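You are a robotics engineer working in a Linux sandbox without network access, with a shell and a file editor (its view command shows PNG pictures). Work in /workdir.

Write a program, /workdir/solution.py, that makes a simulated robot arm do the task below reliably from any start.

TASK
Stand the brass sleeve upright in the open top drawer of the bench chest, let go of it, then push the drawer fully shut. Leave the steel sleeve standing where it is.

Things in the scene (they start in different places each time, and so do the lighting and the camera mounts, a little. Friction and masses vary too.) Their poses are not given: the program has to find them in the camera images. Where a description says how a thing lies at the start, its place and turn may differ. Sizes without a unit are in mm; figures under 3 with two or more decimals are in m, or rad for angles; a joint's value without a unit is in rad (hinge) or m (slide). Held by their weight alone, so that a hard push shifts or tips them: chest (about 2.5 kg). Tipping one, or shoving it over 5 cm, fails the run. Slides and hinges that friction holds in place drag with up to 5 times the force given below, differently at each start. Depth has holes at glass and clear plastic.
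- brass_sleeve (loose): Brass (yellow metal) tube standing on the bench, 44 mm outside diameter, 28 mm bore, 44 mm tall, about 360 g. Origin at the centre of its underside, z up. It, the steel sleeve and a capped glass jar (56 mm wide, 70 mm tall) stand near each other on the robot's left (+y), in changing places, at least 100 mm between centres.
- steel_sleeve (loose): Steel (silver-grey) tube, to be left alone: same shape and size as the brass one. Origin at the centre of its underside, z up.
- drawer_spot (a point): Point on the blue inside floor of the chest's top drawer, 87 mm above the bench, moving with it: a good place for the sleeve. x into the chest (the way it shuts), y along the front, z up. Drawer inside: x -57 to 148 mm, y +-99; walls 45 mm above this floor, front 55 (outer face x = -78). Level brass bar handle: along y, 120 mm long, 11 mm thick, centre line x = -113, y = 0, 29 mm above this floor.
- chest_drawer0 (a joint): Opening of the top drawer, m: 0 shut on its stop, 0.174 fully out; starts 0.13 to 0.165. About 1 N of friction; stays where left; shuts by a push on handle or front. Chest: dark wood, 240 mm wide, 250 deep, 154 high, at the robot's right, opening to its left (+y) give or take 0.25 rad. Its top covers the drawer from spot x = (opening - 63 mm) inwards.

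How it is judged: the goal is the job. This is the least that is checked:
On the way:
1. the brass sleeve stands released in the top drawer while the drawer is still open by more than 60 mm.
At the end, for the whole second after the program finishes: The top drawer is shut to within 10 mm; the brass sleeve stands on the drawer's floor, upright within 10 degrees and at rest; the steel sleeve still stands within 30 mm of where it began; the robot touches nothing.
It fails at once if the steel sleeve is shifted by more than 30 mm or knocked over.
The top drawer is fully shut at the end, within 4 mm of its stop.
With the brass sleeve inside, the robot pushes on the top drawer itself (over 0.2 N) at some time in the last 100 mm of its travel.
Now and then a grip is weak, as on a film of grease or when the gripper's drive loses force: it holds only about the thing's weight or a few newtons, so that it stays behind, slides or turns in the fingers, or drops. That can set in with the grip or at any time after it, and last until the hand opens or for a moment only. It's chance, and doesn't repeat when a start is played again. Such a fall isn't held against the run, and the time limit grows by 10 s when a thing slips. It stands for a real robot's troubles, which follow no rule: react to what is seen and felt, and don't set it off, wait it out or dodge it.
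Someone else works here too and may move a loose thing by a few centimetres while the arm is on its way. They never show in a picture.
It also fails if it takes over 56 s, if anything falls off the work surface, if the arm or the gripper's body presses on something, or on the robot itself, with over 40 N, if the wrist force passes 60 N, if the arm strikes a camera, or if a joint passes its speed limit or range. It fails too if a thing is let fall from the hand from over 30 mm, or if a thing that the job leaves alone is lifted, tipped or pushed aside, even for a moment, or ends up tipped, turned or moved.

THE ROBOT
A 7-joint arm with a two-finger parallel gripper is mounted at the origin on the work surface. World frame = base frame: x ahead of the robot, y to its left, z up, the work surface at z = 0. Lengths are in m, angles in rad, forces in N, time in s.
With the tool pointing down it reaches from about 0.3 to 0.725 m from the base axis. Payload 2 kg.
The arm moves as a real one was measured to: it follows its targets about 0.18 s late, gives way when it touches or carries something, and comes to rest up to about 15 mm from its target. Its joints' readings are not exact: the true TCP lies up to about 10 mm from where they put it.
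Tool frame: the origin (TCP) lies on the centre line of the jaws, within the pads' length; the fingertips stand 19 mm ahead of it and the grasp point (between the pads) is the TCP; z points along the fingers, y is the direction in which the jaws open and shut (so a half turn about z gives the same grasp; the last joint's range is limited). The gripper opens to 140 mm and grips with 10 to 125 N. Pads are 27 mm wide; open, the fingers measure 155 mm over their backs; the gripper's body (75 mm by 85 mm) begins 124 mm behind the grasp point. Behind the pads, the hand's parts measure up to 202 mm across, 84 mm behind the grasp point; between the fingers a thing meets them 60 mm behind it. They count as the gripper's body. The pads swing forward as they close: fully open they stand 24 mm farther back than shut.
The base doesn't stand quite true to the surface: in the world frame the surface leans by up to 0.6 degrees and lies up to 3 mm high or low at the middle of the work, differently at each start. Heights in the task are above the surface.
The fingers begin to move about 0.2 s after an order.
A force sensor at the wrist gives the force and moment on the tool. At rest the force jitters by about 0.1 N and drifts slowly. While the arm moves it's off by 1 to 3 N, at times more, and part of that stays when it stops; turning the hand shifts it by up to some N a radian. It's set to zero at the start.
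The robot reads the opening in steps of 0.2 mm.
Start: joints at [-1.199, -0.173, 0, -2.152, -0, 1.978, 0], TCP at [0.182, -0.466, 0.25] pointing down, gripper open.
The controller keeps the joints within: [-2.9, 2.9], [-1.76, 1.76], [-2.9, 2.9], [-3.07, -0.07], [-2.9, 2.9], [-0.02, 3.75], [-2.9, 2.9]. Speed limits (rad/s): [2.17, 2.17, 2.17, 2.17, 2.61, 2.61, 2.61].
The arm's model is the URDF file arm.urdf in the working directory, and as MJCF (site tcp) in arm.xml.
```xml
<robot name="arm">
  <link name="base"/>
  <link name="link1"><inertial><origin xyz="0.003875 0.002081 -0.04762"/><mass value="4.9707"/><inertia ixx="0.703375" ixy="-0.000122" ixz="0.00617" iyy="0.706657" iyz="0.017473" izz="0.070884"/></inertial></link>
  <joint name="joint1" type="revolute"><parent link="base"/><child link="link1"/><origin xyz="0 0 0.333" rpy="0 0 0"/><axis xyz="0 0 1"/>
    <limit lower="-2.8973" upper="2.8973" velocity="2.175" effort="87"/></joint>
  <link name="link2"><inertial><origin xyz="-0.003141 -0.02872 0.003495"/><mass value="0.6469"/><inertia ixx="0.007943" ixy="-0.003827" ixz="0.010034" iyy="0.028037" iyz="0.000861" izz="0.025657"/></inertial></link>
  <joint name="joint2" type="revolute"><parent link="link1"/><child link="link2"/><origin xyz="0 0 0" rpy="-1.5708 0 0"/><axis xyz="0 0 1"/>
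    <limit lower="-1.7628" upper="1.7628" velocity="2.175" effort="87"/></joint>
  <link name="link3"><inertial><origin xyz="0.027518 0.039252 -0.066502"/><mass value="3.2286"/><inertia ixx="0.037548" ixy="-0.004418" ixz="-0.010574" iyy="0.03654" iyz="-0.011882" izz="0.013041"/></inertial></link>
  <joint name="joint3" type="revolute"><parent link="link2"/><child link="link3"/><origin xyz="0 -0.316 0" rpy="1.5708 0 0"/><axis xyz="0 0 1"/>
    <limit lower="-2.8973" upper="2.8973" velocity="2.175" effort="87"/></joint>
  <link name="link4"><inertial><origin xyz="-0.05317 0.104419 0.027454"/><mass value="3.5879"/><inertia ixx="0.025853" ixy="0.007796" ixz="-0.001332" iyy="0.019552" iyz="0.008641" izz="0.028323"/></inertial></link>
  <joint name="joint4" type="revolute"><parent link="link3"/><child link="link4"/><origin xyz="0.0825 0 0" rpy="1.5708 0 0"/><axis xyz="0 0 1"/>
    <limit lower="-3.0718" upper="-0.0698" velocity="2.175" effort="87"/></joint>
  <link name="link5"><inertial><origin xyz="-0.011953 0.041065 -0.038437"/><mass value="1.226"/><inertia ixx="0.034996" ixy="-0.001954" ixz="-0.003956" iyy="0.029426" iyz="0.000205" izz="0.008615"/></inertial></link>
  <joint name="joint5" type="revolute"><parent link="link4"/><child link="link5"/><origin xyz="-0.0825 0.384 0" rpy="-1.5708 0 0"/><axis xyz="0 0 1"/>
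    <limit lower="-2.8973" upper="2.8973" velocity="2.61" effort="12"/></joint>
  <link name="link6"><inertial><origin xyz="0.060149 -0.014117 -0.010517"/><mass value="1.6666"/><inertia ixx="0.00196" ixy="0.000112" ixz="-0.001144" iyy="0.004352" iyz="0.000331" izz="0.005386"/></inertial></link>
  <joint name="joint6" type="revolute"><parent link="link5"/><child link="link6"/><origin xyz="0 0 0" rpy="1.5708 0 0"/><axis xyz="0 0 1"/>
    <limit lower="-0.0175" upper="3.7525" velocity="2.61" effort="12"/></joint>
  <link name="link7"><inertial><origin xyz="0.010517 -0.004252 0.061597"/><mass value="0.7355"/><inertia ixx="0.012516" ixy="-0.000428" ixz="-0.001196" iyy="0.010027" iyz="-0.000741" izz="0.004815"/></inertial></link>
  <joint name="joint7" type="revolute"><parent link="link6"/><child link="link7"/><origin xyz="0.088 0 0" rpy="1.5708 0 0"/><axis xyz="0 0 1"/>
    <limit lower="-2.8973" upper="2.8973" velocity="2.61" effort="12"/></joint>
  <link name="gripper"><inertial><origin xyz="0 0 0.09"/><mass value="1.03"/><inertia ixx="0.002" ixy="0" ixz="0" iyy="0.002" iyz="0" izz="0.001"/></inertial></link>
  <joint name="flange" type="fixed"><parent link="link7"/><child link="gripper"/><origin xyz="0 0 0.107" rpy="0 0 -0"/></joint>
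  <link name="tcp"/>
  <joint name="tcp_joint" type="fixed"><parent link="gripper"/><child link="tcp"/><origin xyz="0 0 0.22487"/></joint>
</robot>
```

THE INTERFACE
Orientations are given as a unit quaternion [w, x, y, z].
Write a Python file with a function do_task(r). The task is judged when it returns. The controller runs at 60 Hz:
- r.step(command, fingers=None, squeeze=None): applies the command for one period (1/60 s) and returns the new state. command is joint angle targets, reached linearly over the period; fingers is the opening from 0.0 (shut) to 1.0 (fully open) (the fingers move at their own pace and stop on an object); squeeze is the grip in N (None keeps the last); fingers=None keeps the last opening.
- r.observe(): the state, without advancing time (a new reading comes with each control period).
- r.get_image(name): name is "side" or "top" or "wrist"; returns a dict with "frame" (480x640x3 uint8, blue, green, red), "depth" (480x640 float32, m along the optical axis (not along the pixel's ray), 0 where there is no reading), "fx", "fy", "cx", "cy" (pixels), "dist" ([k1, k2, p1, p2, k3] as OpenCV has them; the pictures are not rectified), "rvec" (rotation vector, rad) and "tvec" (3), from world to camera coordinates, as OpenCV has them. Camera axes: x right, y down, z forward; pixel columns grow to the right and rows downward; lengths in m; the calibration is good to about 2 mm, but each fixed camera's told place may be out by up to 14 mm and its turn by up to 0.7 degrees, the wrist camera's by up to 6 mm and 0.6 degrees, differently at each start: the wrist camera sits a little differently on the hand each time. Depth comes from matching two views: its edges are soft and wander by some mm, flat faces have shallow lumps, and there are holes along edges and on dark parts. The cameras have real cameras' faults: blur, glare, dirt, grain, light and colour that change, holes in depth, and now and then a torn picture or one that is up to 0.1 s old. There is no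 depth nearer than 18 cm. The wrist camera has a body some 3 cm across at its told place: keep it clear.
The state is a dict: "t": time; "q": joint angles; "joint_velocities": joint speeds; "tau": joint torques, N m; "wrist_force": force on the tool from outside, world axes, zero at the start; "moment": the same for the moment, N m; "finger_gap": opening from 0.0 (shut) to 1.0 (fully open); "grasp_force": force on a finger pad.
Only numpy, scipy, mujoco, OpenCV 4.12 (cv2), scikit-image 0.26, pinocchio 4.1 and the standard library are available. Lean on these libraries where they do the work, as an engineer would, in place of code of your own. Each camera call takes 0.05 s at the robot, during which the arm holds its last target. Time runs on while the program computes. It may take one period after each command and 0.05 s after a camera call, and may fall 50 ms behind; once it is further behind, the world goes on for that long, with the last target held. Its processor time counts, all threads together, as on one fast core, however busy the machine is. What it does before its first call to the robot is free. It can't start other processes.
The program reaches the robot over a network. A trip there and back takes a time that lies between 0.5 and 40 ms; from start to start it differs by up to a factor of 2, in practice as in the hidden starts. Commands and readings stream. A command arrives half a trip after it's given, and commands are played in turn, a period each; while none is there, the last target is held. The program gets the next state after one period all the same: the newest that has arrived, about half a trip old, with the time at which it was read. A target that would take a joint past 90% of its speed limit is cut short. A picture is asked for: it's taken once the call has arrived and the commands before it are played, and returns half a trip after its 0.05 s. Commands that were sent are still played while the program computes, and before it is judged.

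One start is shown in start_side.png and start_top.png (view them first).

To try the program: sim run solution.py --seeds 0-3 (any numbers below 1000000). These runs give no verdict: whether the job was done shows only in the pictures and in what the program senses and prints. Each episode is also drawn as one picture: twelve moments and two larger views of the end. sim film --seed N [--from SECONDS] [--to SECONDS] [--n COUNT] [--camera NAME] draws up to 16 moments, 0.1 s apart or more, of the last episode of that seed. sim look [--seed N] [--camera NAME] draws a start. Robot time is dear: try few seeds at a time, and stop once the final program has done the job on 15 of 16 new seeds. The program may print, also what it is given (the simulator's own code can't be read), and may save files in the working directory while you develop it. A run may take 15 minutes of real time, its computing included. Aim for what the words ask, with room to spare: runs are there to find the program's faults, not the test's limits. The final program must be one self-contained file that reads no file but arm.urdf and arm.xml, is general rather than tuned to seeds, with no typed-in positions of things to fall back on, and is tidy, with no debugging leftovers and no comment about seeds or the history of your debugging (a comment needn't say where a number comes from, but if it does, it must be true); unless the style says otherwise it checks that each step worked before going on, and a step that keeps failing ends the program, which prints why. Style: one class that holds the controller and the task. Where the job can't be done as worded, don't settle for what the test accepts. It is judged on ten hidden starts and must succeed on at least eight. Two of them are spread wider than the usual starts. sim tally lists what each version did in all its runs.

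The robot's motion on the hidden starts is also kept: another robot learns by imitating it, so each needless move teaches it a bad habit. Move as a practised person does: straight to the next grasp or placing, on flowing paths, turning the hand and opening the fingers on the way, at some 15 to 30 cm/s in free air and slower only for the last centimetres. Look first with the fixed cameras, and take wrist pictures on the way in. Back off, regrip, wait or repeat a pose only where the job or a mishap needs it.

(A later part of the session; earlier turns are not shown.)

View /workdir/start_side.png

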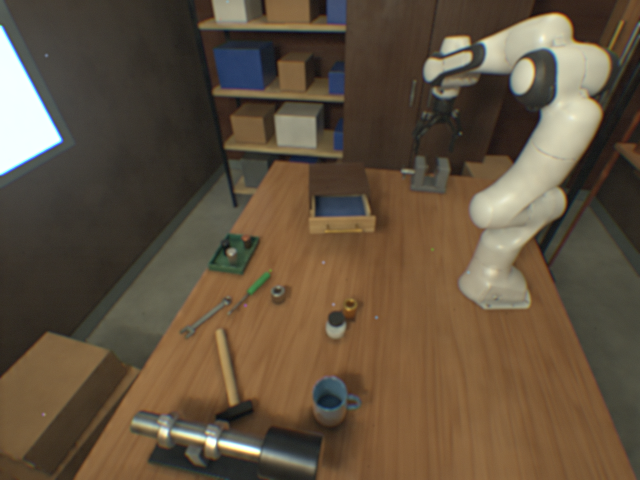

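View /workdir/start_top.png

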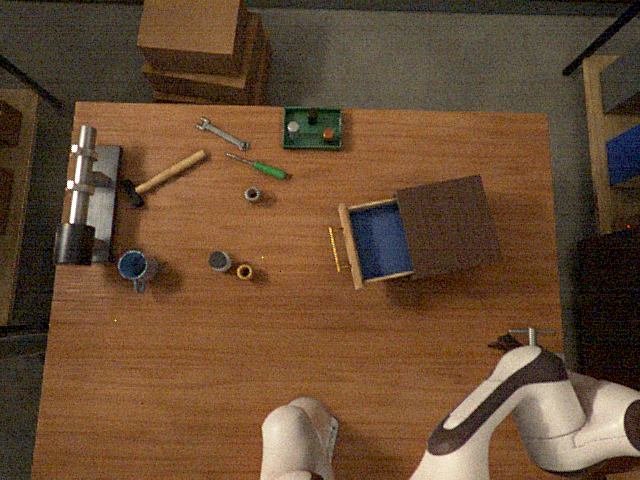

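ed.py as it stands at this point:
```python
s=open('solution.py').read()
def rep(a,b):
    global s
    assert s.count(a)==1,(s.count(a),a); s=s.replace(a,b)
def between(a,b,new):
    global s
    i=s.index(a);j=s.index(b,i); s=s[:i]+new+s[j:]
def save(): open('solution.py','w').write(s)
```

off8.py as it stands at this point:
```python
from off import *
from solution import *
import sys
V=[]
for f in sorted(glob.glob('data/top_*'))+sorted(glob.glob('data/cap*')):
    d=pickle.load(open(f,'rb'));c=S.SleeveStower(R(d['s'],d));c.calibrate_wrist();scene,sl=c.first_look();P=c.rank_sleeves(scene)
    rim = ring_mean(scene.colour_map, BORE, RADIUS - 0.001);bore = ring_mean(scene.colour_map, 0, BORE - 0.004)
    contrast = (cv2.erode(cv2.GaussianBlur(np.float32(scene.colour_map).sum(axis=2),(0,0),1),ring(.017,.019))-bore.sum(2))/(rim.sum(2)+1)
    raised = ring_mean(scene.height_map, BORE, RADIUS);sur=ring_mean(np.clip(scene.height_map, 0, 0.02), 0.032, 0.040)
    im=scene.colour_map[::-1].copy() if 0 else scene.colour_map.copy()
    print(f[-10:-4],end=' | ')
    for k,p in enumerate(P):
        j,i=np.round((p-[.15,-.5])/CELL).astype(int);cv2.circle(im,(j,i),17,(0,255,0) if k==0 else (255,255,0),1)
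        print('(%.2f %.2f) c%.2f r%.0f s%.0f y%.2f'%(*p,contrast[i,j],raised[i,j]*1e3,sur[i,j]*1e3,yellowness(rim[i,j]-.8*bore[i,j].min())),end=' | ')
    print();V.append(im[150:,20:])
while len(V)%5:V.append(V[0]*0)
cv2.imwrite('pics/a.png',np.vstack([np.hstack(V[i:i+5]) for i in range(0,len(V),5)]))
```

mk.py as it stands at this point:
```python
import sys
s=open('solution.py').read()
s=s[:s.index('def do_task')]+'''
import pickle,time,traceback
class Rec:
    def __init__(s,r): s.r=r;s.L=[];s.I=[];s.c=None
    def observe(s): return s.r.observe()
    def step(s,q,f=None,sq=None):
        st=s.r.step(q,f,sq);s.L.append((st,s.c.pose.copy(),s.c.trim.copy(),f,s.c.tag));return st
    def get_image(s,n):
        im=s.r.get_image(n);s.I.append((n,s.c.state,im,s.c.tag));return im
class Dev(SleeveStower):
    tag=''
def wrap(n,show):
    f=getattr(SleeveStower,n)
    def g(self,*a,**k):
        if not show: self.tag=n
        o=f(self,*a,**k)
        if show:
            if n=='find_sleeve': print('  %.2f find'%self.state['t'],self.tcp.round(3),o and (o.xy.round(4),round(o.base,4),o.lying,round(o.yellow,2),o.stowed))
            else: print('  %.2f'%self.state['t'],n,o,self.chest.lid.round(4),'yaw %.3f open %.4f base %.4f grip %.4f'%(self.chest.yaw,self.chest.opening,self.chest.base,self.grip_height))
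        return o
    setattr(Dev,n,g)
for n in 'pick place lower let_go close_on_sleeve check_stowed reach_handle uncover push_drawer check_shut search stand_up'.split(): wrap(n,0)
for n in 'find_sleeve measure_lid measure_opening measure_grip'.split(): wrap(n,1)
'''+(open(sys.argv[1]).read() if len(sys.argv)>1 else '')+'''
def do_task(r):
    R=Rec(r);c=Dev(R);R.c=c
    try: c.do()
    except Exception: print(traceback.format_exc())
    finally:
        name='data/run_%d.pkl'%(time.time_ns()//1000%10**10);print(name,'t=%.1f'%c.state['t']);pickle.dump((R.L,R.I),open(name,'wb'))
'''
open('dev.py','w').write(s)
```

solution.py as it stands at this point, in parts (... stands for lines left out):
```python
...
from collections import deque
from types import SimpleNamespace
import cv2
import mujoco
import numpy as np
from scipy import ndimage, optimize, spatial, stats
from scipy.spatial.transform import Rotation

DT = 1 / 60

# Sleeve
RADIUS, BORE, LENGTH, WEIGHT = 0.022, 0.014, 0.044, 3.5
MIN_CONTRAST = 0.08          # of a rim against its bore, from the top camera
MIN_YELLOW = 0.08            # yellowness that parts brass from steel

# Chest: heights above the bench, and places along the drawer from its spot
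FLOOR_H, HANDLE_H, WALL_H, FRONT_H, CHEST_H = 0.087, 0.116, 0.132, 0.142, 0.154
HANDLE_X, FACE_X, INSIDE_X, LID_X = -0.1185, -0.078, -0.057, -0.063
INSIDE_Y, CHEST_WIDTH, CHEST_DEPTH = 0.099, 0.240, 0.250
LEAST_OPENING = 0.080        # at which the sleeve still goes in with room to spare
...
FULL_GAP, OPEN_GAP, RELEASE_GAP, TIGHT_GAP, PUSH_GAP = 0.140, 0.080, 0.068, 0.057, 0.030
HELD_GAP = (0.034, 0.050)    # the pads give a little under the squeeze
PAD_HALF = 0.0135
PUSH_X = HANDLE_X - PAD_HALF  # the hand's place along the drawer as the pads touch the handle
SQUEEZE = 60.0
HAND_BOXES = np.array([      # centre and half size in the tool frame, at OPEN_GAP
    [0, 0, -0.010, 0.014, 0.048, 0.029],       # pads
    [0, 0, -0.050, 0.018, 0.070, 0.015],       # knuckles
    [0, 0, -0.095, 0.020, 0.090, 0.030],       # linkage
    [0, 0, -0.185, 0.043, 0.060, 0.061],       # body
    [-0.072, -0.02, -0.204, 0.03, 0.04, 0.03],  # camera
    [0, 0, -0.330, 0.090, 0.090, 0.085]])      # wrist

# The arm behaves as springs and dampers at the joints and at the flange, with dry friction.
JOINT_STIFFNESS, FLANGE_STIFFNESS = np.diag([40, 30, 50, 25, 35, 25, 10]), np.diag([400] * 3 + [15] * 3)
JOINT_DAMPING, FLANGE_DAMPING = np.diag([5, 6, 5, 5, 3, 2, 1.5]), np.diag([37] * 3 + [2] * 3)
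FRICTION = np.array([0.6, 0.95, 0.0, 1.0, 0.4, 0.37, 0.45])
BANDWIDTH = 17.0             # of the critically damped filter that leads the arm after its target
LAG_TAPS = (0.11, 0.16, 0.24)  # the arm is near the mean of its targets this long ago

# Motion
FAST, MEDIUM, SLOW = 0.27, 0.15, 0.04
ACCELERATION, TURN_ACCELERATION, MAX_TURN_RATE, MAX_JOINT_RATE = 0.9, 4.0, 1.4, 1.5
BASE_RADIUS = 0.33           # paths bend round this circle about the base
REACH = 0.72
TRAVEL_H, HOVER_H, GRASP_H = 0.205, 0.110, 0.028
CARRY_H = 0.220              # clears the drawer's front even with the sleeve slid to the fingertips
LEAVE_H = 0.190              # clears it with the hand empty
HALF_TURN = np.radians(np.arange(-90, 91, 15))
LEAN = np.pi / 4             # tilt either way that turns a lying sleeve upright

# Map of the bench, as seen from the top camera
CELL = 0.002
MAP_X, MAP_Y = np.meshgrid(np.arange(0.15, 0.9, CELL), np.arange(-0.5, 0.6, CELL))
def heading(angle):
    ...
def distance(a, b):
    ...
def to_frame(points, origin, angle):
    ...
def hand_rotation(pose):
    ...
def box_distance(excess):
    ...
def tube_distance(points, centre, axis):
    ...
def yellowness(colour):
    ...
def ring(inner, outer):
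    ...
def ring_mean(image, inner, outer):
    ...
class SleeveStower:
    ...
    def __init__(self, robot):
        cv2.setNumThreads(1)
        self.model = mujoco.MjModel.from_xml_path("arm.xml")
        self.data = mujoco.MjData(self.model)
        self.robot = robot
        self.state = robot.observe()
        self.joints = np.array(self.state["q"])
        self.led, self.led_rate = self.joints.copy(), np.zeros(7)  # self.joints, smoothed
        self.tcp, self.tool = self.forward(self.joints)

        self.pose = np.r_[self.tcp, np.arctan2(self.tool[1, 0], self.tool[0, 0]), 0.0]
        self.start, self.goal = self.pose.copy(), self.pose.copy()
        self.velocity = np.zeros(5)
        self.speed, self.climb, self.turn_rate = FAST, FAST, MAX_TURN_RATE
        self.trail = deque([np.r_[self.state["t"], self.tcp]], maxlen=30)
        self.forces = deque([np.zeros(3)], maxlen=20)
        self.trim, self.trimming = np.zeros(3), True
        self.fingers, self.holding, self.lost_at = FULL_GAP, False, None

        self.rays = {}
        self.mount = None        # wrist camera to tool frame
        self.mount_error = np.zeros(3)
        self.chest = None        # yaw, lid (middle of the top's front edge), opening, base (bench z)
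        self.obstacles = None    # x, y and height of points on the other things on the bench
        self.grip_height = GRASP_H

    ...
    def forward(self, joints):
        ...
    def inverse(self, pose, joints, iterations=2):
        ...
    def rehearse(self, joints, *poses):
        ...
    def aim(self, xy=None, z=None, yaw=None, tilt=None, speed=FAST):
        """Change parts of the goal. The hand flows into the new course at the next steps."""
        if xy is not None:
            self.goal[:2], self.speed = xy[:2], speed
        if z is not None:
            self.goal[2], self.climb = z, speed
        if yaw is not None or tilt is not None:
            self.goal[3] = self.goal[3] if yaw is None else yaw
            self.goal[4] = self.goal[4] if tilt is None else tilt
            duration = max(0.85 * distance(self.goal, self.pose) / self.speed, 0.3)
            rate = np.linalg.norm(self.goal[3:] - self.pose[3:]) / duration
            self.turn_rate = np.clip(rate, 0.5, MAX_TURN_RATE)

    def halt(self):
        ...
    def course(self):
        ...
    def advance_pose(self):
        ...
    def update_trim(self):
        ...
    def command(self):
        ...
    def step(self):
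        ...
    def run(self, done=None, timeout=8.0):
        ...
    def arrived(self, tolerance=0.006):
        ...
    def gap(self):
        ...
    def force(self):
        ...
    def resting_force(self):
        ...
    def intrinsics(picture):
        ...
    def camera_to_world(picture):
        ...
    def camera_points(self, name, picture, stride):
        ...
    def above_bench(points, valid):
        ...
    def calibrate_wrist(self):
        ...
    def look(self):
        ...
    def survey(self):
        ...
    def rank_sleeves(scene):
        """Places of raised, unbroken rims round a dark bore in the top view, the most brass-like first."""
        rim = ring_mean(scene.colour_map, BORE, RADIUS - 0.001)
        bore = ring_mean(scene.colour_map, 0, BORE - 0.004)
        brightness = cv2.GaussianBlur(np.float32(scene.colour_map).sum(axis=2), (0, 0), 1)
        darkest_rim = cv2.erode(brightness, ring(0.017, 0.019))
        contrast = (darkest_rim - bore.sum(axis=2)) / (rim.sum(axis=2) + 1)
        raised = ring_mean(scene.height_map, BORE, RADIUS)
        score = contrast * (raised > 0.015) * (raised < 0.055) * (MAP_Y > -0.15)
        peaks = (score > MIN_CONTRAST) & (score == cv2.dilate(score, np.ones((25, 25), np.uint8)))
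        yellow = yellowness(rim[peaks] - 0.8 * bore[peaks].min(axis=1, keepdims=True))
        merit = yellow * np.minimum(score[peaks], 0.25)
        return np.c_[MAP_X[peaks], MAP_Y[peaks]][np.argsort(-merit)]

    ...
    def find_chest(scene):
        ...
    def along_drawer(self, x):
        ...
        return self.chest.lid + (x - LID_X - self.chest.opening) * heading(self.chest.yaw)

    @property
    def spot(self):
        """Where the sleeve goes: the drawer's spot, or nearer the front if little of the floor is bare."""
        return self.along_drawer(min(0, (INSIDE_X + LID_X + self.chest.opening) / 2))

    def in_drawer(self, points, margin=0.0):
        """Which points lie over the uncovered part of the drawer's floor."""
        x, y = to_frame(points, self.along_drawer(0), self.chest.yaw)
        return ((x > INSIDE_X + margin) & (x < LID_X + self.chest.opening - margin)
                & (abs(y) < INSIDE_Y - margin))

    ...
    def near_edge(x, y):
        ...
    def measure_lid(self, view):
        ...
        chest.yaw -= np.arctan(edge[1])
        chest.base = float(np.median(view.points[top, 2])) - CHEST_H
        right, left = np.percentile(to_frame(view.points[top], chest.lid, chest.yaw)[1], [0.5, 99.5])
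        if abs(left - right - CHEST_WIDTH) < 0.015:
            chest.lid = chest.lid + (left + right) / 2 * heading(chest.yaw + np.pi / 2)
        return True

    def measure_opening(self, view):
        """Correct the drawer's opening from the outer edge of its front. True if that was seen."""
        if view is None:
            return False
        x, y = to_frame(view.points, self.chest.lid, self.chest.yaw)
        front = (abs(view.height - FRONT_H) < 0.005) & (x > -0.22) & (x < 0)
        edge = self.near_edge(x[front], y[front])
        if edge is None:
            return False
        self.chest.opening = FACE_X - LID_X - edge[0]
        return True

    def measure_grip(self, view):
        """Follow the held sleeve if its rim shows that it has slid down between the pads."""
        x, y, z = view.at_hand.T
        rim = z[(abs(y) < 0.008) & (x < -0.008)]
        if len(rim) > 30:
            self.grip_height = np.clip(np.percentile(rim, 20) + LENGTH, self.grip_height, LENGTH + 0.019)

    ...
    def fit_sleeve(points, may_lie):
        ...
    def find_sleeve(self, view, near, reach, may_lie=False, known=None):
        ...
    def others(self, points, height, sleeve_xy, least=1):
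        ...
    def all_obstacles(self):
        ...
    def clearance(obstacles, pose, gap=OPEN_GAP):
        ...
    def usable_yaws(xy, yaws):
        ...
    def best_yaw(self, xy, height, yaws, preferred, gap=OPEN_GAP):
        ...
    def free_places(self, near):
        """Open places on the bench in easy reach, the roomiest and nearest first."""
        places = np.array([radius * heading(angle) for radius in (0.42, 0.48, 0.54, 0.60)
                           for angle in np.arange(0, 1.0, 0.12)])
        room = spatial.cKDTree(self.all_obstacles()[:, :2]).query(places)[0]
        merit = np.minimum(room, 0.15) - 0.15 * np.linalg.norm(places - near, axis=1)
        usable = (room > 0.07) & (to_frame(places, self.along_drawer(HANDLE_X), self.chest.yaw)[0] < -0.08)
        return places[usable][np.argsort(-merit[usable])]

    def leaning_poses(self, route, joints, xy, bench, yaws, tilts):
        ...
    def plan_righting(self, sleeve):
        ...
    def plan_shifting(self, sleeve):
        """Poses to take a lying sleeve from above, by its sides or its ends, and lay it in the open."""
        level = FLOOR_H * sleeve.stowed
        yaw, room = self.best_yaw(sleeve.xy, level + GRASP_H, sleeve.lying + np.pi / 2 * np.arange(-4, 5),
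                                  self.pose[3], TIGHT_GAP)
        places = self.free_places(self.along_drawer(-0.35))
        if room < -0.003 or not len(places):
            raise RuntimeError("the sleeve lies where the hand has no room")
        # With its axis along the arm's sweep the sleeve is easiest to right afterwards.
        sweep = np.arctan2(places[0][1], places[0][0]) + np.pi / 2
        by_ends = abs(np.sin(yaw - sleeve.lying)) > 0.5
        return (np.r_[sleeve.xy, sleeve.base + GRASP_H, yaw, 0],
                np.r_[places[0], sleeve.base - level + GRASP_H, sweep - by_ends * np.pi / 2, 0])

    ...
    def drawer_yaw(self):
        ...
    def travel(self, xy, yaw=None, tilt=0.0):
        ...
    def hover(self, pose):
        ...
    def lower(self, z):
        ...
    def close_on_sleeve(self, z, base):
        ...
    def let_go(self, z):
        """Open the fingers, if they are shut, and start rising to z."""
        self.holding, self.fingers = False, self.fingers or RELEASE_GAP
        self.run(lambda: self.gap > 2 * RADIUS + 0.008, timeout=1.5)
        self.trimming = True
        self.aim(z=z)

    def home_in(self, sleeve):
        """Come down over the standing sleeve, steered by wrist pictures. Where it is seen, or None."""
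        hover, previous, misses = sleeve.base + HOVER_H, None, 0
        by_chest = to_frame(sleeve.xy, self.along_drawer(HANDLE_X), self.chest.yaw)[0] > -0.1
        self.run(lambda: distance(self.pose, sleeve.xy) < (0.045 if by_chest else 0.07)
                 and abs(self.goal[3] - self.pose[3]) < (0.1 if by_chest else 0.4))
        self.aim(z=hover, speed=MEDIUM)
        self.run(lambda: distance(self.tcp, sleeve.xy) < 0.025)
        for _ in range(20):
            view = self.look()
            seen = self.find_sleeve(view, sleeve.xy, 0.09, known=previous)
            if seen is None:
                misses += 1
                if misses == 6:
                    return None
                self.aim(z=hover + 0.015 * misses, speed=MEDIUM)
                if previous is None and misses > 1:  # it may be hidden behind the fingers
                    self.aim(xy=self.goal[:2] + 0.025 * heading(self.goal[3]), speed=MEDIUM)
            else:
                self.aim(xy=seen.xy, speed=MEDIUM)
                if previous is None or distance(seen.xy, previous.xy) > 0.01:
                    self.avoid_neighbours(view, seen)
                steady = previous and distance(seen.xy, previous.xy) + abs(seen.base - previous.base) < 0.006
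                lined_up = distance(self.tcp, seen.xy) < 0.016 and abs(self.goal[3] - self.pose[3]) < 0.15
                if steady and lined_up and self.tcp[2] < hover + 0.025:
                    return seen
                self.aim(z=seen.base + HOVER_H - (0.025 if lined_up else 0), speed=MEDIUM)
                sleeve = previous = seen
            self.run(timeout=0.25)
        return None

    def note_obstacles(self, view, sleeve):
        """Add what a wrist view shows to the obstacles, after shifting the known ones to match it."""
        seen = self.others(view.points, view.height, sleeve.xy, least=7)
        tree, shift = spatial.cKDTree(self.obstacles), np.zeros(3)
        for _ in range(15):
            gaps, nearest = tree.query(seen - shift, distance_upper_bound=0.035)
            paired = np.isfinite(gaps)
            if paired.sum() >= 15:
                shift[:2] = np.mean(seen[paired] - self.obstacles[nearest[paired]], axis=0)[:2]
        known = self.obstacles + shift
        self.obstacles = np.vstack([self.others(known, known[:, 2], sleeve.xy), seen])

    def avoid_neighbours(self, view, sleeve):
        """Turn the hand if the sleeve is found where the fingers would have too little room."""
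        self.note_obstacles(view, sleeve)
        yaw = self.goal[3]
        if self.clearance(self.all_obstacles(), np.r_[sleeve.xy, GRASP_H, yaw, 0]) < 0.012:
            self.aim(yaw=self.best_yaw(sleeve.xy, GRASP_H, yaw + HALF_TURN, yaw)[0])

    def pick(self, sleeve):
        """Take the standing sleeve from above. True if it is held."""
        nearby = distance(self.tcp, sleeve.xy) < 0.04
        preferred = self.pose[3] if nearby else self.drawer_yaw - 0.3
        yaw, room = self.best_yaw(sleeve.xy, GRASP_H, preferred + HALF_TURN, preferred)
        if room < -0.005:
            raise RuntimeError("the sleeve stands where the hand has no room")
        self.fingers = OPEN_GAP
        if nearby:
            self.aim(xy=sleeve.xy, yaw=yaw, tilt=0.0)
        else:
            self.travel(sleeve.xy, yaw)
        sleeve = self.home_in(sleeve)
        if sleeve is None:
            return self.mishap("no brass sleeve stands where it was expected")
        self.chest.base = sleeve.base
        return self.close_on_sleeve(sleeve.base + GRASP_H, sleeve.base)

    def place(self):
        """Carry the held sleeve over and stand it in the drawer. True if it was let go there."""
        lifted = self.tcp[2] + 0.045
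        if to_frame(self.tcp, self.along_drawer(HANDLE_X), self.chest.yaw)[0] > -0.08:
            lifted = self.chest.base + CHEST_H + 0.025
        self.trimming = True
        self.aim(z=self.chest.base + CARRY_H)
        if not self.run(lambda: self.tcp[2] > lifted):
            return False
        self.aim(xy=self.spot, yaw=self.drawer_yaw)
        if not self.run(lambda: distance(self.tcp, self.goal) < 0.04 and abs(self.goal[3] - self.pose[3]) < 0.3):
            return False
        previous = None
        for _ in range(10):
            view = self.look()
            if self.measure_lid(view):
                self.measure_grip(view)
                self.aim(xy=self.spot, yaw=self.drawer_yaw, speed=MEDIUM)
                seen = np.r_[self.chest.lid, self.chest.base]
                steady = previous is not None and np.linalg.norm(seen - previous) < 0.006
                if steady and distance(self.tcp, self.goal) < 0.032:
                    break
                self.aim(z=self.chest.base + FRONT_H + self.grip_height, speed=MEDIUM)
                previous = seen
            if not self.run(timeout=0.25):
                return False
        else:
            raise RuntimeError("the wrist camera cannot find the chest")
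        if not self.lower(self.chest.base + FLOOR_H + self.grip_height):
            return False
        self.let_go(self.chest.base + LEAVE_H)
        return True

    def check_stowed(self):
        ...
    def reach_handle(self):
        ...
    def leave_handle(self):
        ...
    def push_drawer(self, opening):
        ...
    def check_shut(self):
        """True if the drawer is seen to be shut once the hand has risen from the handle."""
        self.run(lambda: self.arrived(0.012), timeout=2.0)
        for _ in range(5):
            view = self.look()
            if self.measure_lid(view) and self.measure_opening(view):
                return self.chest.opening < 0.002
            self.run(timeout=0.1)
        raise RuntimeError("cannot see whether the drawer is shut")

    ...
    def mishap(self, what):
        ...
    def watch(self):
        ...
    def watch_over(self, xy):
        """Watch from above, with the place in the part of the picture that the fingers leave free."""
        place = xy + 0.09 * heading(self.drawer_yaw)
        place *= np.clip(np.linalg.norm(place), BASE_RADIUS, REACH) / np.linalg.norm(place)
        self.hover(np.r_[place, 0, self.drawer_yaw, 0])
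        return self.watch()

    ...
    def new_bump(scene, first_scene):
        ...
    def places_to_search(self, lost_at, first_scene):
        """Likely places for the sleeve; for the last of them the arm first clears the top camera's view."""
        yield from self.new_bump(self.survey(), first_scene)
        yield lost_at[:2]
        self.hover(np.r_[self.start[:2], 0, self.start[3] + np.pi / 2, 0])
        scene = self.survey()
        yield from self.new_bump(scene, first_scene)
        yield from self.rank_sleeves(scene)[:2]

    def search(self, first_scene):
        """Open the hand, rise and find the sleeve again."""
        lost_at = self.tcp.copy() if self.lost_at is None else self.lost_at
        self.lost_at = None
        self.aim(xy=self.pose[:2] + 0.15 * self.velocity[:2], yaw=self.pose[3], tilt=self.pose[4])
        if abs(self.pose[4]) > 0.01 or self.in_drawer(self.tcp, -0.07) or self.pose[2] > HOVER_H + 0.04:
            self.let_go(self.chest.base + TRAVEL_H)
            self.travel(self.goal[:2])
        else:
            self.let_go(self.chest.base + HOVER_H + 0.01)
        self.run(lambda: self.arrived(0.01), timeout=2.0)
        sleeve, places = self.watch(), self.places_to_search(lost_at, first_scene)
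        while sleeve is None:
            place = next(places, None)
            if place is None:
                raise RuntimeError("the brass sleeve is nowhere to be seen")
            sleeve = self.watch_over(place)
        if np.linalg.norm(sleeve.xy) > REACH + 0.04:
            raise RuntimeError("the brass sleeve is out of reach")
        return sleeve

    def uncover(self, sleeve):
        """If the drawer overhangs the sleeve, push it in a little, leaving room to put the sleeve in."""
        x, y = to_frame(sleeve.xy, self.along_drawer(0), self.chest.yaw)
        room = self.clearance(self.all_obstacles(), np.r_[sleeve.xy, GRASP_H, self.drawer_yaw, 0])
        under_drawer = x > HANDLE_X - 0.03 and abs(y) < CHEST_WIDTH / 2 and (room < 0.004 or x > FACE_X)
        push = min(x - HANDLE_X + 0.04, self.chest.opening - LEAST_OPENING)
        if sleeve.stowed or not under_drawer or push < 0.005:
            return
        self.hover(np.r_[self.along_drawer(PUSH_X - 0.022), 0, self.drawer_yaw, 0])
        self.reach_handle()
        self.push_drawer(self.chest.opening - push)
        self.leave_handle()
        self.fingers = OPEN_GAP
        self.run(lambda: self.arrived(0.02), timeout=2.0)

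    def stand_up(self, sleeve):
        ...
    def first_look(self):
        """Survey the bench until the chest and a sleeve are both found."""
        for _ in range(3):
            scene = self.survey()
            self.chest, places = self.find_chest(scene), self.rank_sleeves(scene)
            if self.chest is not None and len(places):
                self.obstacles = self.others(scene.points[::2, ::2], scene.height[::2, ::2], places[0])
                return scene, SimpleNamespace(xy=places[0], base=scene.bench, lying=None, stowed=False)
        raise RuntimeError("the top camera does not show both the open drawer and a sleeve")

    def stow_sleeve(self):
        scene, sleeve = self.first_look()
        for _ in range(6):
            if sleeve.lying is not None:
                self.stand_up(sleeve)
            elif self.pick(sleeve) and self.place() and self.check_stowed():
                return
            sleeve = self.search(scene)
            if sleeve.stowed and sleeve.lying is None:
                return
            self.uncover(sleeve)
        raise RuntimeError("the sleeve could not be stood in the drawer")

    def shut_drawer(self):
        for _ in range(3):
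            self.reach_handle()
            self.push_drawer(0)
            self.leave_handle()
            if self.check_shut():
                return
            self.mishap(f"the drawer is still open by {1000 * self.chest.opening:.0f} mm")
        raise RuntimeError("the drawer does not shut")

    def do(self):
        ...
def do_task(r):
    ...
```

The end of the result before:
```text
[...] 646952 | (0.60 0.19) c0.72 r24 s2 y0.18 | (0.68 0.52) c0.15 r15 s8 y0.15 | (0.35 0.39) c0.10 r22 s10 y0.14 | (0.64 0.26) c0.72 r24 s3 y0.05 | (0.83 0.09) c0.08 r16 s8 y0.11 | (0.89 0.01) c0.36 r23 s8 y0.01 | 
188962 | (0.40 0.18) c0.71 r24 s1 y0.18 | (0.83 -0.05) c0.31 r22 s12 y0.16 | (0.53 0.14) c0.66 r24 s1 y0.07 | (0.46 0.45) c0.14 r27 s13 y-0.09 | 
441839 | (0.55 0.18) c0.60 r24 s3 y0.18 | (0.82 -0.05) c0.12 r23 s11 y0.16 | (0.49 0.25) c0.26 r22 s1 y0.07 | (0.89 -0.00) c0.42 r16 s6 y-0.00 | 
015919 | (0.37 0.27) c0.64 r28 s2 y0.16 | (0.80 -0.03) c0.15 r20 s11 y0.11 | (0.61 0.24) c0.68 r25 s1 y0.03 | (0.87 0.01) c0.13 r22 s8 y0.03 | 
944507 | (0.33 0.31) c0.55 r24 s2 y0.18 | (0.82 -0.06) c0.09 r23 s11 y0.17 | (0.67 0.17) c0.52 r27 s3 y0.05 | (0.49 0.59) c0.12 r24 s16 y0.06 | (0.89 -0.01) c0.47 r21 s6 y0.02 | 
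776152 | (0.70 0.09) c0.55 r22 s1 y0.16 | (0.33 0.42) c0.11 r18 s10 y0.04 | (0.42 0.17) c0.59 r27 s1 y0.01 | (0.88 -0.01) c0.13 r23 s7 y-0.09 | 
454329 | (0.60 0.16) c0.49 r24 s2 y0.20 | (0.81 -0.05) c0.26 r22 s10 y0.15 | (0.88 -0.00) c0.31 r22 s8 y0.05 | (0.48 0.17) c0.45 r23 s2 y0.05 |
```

```bash
cd /workdir; python3 - <<'E'
from ed import *
rep("MIN_CONTRAST = 0.08 ","MIN_CONTRAST = 0.15 ")
rep("(raised < 0.055) * (MAP_Y > -0.15)","(raised < 0.055) * (np.hypot(MAP_X, MAP_Y) < REACH + 0.02)")
rep("np.minimum(score[peaks], 0.25)","np.minimum(score[peaks], 0.4)")
rep("REACH = 0.72\n","REACH = 0.755                # no goal lies farther from the base\n")
rep("""            self.goal[:2], self.speed = xy[:2], speed
""","""            self.goal[:2], self.speed = xy[:2] * min(1, REACH / np.linalg.norm(xy[:2])), speed
""")
rep("""        place *= np.clip(np.linalg.norm(place), BASE_RADIUS, REACH) / np.linalg.norm(place)
""","""        place *= max(1, BASE_RADIUS / np.linalg.norm(place))
""")
rep("if np.linalg.norm(sleeve.xy) > REACH + 0.04:","if np.linalg.norm(sleeve.xy) > REACH + 0.005:")
rep("""    def in_drawer(""",'''    def by_chest(self, place, margin):
        """Whether a place is beyond the handle, or less than the margin in front of it."""
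        return to_frame(place, self.along_drawer(HANDLE_X), self.chest.yaw)[0] > -margin

    def in_drawer(''')
rep("(to_frame(places, self.along_drawer(HANDLE_X), self.chest.yaw)[0] < -0.08)","~self.by_chest(places, 0.08)")
rep("if to_frame(self.tcp, self.along_drawer(HANDLE_X), self.chest.yaw)[0] > -0.08:","if self.by_chest(self.tcp, 0.08):")
between("    def measure_opening(","    def measure_grip(",'''    def seen_opening(self, view):
        """The opening that the outer edge of the drawer's front stands for, or None if that is not seen."""
        if view is None:
            return None
        x, y = to_frame(view.points, self.chest.lid, self.chest.yaw)
        front = (abs(view.height - FRONT_H) < 0.005) & (x > -0.23) & (x < 0)
        edge = self.near_edge(x[front], y[front])
        return None if edge is None else FACE_X - LID_X - edge[0]

    def locate_chest(self, view):
        """Correct the chest's place from its top, or failing that from the drawer's front."""
        opening = None if self.measure_lid(view) else self.seen_opening(view)
        if opening is not None and abs(opening - self.chest.opening) < 0.04:
            self.chest.lid = self.chest.lid + (self.chest.opening - opening) * heading(self.chest.yaw)

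''')
rep("""            if self.measure_lid(view) and self.measure_opening(view):
                return self.chest.opening < 0.002
""","""            opening = self.seen_opening(view) if self.measure_lid(view) else None
            if opening is not None:
                self.chest.opening = opening
                return opening < 0.002
""")
rep("""            self.measure_lid(view)
            seen = self.find_sleeve(view, self.tcp""","""            self.locate_chest(view)
            seen = self.find_sleeve(view, self.tcp""")
between("    def home_in(","    def note_obstacles",'''    def home_in(self, sleeve):
        """Come down over the standing sleeve, steered by wrist pictures. Where it is seen, or None."""
        by_chest, previous, misses = self.by_chest(sleeve.xy, 0.09), None, 0
        safe = CHEST_H + 0.025 if by_chest else HOVER_H  # the hand goes no lower until it is lined up
        self.run(lambda: distance(self.pose, self.goal) < 0.07 and abs(self.goal[3] - self.pose[3]) < 0.4)
        self.aim(z=min(sleeve.base + safe, self.pose[2]), speed=MEDIUM)
        self.run(lambda: distance(self.tcp, self.goal) < 0.025)
        for _ in range(20):
            view = self.look()
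            if by_chest:
                self.locate_chest(view)
            seen = self.find_sleeve(view, sleeve.xy, 0.09, known=previous)
            if seen is None:
                misses += 1
                if misses == 6:
                    return None
                self.aim(z=sleeve.base + max(safe, HOVER_H + 0.015 * misses), speed=MEDIUM)
                if previous is None and misses > 1:  # it may be hidden behind the fingers
                    self.aim(xy=self.goal[:2] + 0.025 * heading(self.goal[3]), speed=MEDIUM)
            else:
                self.untried = []
                self.aim(xy=seen.xy, speed=MEDIUM)
                if (previous is None or distance(seen.xy, previous.xy) > 0.01) and not self.make_room(view, seen):
                    return None
                steady = previous and distance(seen.xy, previous.xy) + abs(seen.base - previous.base) < 0.006
                lined_up = distance(self.tcp, seen.xy) < 0.016 and abs(self.goal[3] - self.pose[3]) < 0.15
                if steady and lined_up and self.tcp[2] < seen.base + HOVER_H + 0.025:
                    return seen
                self.aim(z=seen.base + (HOVER_H - 0.025 if lined_up else safe), speed=MEDIUM)
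                sleeve = previous = seen
            self.run(timeout=0.25)
        return None

''')
between("    def avoid_neighbours(","    def pick(",'''    def make_room(self, view, sleeve):
        """Turn the hand if its neighbours crowd the sleeve. False if no turn leaves the hand room."""
        self.note_obstacles(view, sleeve)
        yaw = self.goal[3]
        room = self.clearance(self.all_obstacles(), np.r_[sleeve.xy, GRASP_H, yaw, 0])
        if room < 0.012:
            yaw, room = self.best_yaw(sleeve.xy, GRASP_H, yaw + HALF_TURN, yaw)
            self.aim(yaw=yaw)
        return room > LEAST_ROOM

''')
rep("        if room < -0.005:\n","        if room < LEAST_ROOM:\n")
rep("if room < -0.003 or not","if room < LEAST_ROOM or not")
rep("    [0, 0, -0.330, 0.090, 0.090, 0.085]])      # wrist\n","    [0, 0, -0.330, 0.090, 0.090, 0.085]])      # wrist\nLEAST_ROOM = -0.003          # between those boxes and an obstacle, whose edges look wider than they are\n")
rep('"no brass sleeve stands where it was expected"','"no brass sleeve stands free where it was expected"')
rep("        self.grip_height = GRASP_H\n","        self.untried = []        # other places that may hold the brass sleeve, until it has been seen\n        self.grip_height = GRASP_H\n")
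rep("        yield from self.new_bump(self.survey(), first_scene)\n","        yield from self.untried\n        yield from self.new_bump(self.survey(), first_scene)\n")
rep("                self.obstacles = self.others(scene.points","                self.untried = list(places[1:2])\n                self.obstacles = self.others(scene.points")
rep("or self.in_drawer(self.tcp, -0.07) or","or self.by_chest(self.tcp, 0.05) or")
between("    def uncover(","        self.leave_handle()\n        self.fingers = OPEN",'''    def overhang(self, sleeve):
        """How far the drawer should go in to free a sleeve beneath it, yet stay open enough."""
        x, y = to_frame(sleeve.xy, self.along_drawer(0), self.chest.yaw)
        room = self.clearance(self.all_obstacles(), np.r_[sleeve.xy, GRASP_H, self.drawer_yaw, 0])
        beneath = x > HANDLE_X - 0.035 and abs(y) < CHEST_WIDTH / 2 and (room < 0.008 or x > FACE_X)
        if sleeve.stowed or not beneath:
            return 0
        return min(x - HANDLE_X + 0.045, self.chest.opening - LEAST_OPENING)

    def uncover(self, sleeve):
        """Push the drawer in a little if it overhangs the sleeve."""
        if self.overhang(sleeve) < 0.005:
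            return
        self.hover(np.r_[self.along_drawer(PUSH_X - 0.022), 0, self.drawer_yaw, 0])
        vars(sleeve).update(vars(self.watch() or sleeve))
        push = self.overhang(sleeve)
        if push < 0.005:
            return
        self.reach_handle()
        self.push_drawer(self.chest.opening - push)
''')
rep('''        """Push the drawer in a little if it overhangs the sleeve."""
        if self.overhang(sleeve) < 0.005:
            return
        self.hover(np.r_[self.along_drawer(PUSH_X - 0.022), 0, self.drawer_yaw, 0])
        vars(sleeve).update(vars(self.watch() or sleeve))
        push = self.overhang(sleeve)
        if push < 0.005:
            return
        self.reach_handle()
        self.push_drawer(self.chest.opening - push)
        self.leave_handle()
        self.fingers = OPEN_GAP
        self.run(lambda: self.arrived(0.02), timeout=2.0)
''','''        """Look closely at a sleeve that the drawer overhangs, and push that in a little. The sleeve as seen."""
        self.fingers = OPEN_GAP
        self.hover(np.r_[self.along_drawer(PUSH_X - 0.022), 0, self.drawer_yaw, 0])
        sleeve = self.watch() or sleeve
        push = self.overhang(sleeve)
        if push > 0.005:
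            self.reach_handle()
            self.push_drawer(self.chest.opening - push)
            self.leave_handle()
            self.fingers = OPEN_GAP
            self.run(lambda: self.arrived(0.02), timeout=2.0)
        return sleeve
''')
rep("""            if sleeve.lying is not None:
                self.stand_up""","""            if self.overhang(sleeve) > 0.005:
                sleeve = self.uncover(sleeve)
            if sleeve.lying is not None:
                self.stand_up""")
rep("                return\n            self.uncover(sleeve)\n","                return\n")
save()
E
sed -i "s/measure_opening/seen_opening/" mk.py; python3 off8.py | cut -c1-120 | awk -F'|' '{print NF}' | sort | uniq -c; python3 mk.py; sed -i 's/pickle.dump((R.L,R.I)/pickle.dump((R.L,R.I[:14])/' dev.py; sim run dev.py --seeds 1007,103,123,109 | tee out.txt | grep -vE "measure_grip|lid False"
```

```text
     25 4
      6 5
seed 1007: ran (14.52 s, 0.07 s of it while the program computed)
  peaks (forces smoothed over 0.04 s; joint_speed as a share of its limit): {'wrist_N': 10.44, 'joint_speed': 0.32}; upsets: ['brass_sleeve was moved 19 mm at 2.1 s']
  printed:
      2.98 seen_opening 0.15914913226983712 [ 0.4834 -0.1862] yaw -1.718 open 0.1490 base -0.0060 grip 0.0280
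      2.98 find [0.512 0.045 0.199] (array([0.4966, 0.074 ]), np.float64(0.0), None, np.float64(0.19), False)
      3.19 seen_opening 0.14903410188269378 [ 0.4849 -0.1762] yaw -1.718 open 0.1490 base -0.0060 grip 0.0280
      3.19 find [0.518 0.054 0.199] (array([0.4967, 0.0745]), np.float64(0.0002), None, np.float64(0.19), False)
      3.50 seen_opening 0.14912071766749446 [ 0.4849 -0.1762] yaw -1.718 open 0.1490 base -0.0060 grip 0.0280
      3.50 find [0.515 0.058 0.194] (array([0.4965, 0.0739]), np.float64(0.0002), None, np.float64(0.19), False)
      3.75 seen_opening 0.14980771073726257 [ 0.4849 -0.1761] yaw -1.718 open 0.1490 base -0.0060 grip 0.0280
      3.75 find [0.502 0.072 0.181] (array([0.4973, 0.0744]), np.float64(0.0004), None, np.float64(0.19), False)
      4.00 seen_opening 0.14954642989805567 [ 0.485  -0.1753] yaw -1.718 open 0.1490 base -0.0060 grip 0.0280
      4.00 find [0.499 0.073 0.178] (array([0.4966, 0.0746]), np.float64(0.0002), None, np.float64(0.19), False)
      4.25 seen_opening 0.14916353042433067 [ 0.4851 -0.1747] yaw -1.718 open 0.1490 base -0.0060 grip 0.0280
      4.25 find [0.496 0.075 0.154] (array([0.4968, 0.0741]), np.float64(0.0006), None, np.float64(0.2), False)
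      4.51 seen_opening None [ 0.4851 -0.1746] yaw -1.718 open 0.1490 base -0.0060 grip 0.0280
      4.51 find [0.496 0.075 0.127] (array([0.4962, 0.0744]), np.float64(0.0007), None, np.float64(0.19), False)
      7.33 measure_lid True [ 0.4953 -0.1793] yaw -1.726 open 0.1490 base 0.0026 grip 0.0292
      7.59 measure_lid True [ 0.4947 -0.1797] yaw -1.722 open 0.1490 base 0.0026 grip 0.0292
      9.50 find [ 0.509 -0.088  0.178] (array([ 0.5087, -0.0988]), np.float64(0.0886), None, np.float64(0.17), True)
      13.15 measure_lid True [ 0.494  -0.1811] yaw -1.726 open 0.0000 base 0.0026 grip 0.0292
      13.15 seen_opening -0.001107794381426934 [ 0.494  -0.1811] yaw -1.726 open 0.0000 base 0.0026 grip 0.0292
    Done: the sleeve is in and the drawer's gap measures -1.1 mm.
    data/run_5022555795.pkl t=13.2
seed 103: ran (14.52 s, 0.07 s of it while the program computed)
  peaks (forces smoothed over 0.04 s; joint_speed as a share of its limit): {'wrist_N': 8.88, 'joint_speed': 0.35}; upsets: ['brass_sleeve was moved 18 mm at 2.3 s']
  printed:
      2.92 seen_opening 0.14160437465251008 [ 0.5466 -0.1988] yaw -1.384 open 0.1613 base -0.0110 grip 0.0280
      2.92 find [0.465 0.068 0.178] (array([0.4855, 0.048 ]), np.float64(0.0015), None, np.float64(0.17), False)
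      3.18 seen_opening 0.1615526992561025 [ 0.5502 -0.2182] yaw -1.384 open 0.1613 base -0.0110 grip 0.0280
      3.18 find [0.476 0.086 0.171] (array([0.4852, 0.0484]), np.float64(0.0015), None, np.float64(0.2), False)
      3.44 seen_opening 0.16113285599103738 [ 0.5502 -0.2179] yaw -1.384 open 0.1613 base -0.0110 grip 0.0280
      3.44 find [0.483 0.07  0.179] (array([0.4854, 0.0485]), np.float64(0.0016), None, np.float64(0.19), False)
      3.70 seen_opening 0.16126534893485095 [ 0.5502 -0.2181] yaw -1.384 open 0.1613 base -0.0110 grip 0.0280
      3.70 find [0.485 0.056 0.179] (array([0.4857, 0.0477]), np.float64(0.0015), None, np.float64(0.19), False)
      3.96 seen_opening 0.1609038240271476 [ 0.5502 -0.2181] yaw -1.384 open 0.1613 base -0.0110 grip 0.0280
      3.96 find [0.485 0.052 0.178] (array([0.4852, 0.0485]), np.float64(0.0014), None, np.float64(0.17), False)
      4.22 seen_opening 0.16146495707852476 [ 0.5503 -0.2185] yaw -1.384 open 0.1613 base -0.0110 grip 0.0280
      4.22 find [0.485 0.049 0.154] (array([0.4855, 0.0481]), np.float64(0.0014), None, np.float64(0.2), False)
      4.47 seen_opening None [ 0.5503 -0.2184] yaw -1.384 open 0.1613 base -0.0110 grip 0.0280
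      4.47 find [0.486 0.049 0.125] (array([0.4843, 0.0479]), np.float64(0.0015), None, np.float64(0.2), False)
      7.36 measure_lid True [ 0.5504 -0.2181] yaw -1.392 open 0.1613 base 0.0028 grip 0.0298
      7.61 measure_lid True [ 0.5501 -0.2188] yaw -1.392 open 0.1613 base 0.0029 grip 0.0298
      9.51 find [ 0.531 -0.113  0.18 ] (array([ 0.5337, -0.125 ]), np.float64(0.0892), None, np.float64(0.18), True)
      13.16 measure_lid True [ 0.5495 -0.2201] yaw -1.389 open 0.0000 base 0.0029 grip 0.0298
      13.16 seen_opening -0.0008694831493730494 [ 0.5495 -0.2201] yaw -1.389 open 0.0000 base 0.0029 grip 0.0298
    Done: the sleeve is in and the drawer's gap measures -0.9 mm.
    data/run_5020587862.pkl t=13.2
seed 123: ran (14.51 s, 0.07 s of it while the program computed)
  peaks (forces smoothed over 0.04 s; joint_speed as a share of its limit): {'wrist_N': 8.37, 'joint_speed': 0.3}; upsets: ['brass_sleeve was moved 18 mm at 2.6 s']
  printed:
      3.45 find [0.581 0.172 0.195] (array([0.6142, 0.1693]), np.float64(0.0111), None, np.float64(0.17), False)
      3.71 find [0.595 0.188 0.161] (array([0.6139, 0.169 ]), np.float64(0.0109), None, np.float64(0.17), False)
      3.97 find [0.61  0.175 0.136] (array([0.614 , 0.1688]), np.float64(0.0107), None, np.float64(0.17), False)
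      7.47 measure_lid True [ 0.5089 -0.3326] yaw -1.720 open 0.1345 base 0.0099 grip 0.0295
      7.73 measure_lid True [ 0.5085 -0.3333] yaw -1.723 open 0.1345 base 0.0098 grip 0.0296
      9.62 find [ 0.521 -0.253  0.185] (array([ 0.5218, -0.2632]), np.float64(0.096), None, np.float64(0.17), True)
      13.14 measure_lid True [ 0.5081 -0.3342] yaw -1.727 open 0.0003 base 0.0097 grip 0.0296
      13.14 seen_opening -0.001412960841700563 [ 0.5081 -0.3342] yaw -1.727 open 0.0003 base 0.0097 grip 0.0296
    Done: the sleeve is in and the drawer's gap measures -1.4 mm.
    data/run_5018628432.pkl t=13.1
seed 109: ran (15.49 s, 0.07 s of it while the program computed)
  peaks (forces smoothed over 0.04 s; joint_speed as a share of its limit): {'wrist_N': 7.47, 'joint_speed': 0.34}
  printed:
      3.87 find [0.531 0.322 0.177] (array([0.5535, 0.3613]), np.float64(0.0067), None, np.float64(0.16), False)
      4.12 find [0.541 0.343 0.144] (array([0.5529, 0.3624]), np.float64(0.0069), None, np.float64(0.17), False)
      4.38 find [0.551 0.359 0.125] (array([0.553 , 0.3628]), np.float64(0.0067), None, np.float64(0.17), False)
      8.45 measure_lid True [ 0.5166 -0.2766] yaw -1.656 open 0.1499 base 0.0132 grip 0.0288
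      8.71 measure_lid True [ 0.5162 -0.2777] yaw -1.655 open 0.1499 base 0.0131 grip 0.0293
      10.58 find [ 0.525 -0.183  0.188] (array([ 0.5239, -0.1932]), np.float64(0.0978), None, np.float64(0.16), True)
      14.13 measure_lid True [ 0.5165 -0.2765] yaw -1.657 open 0.0002 base 0.0130 grip 0.0293
      14.13 seen_opening -0.0007009607258655192 [ 0.5165 -0.2765] yaw -1.657 open 0.0002 base 0.0130 grip 0.0293
    Done: the sleeve is in and the drawer's gap measures -0.7 mm.
    data/run_5021373920.pkl t=14.1
seed 103 drawn, picture: /workdir/pics/film_78_103.png
seed 109 drawn, picture: /workdir/pics/film_78_109.png
seed 123 drawn, picture: /workdir/pics/film_78_123.png
seed 1007 drawn, picture: /workdir/pics/film_78_1007.png
4 run
```

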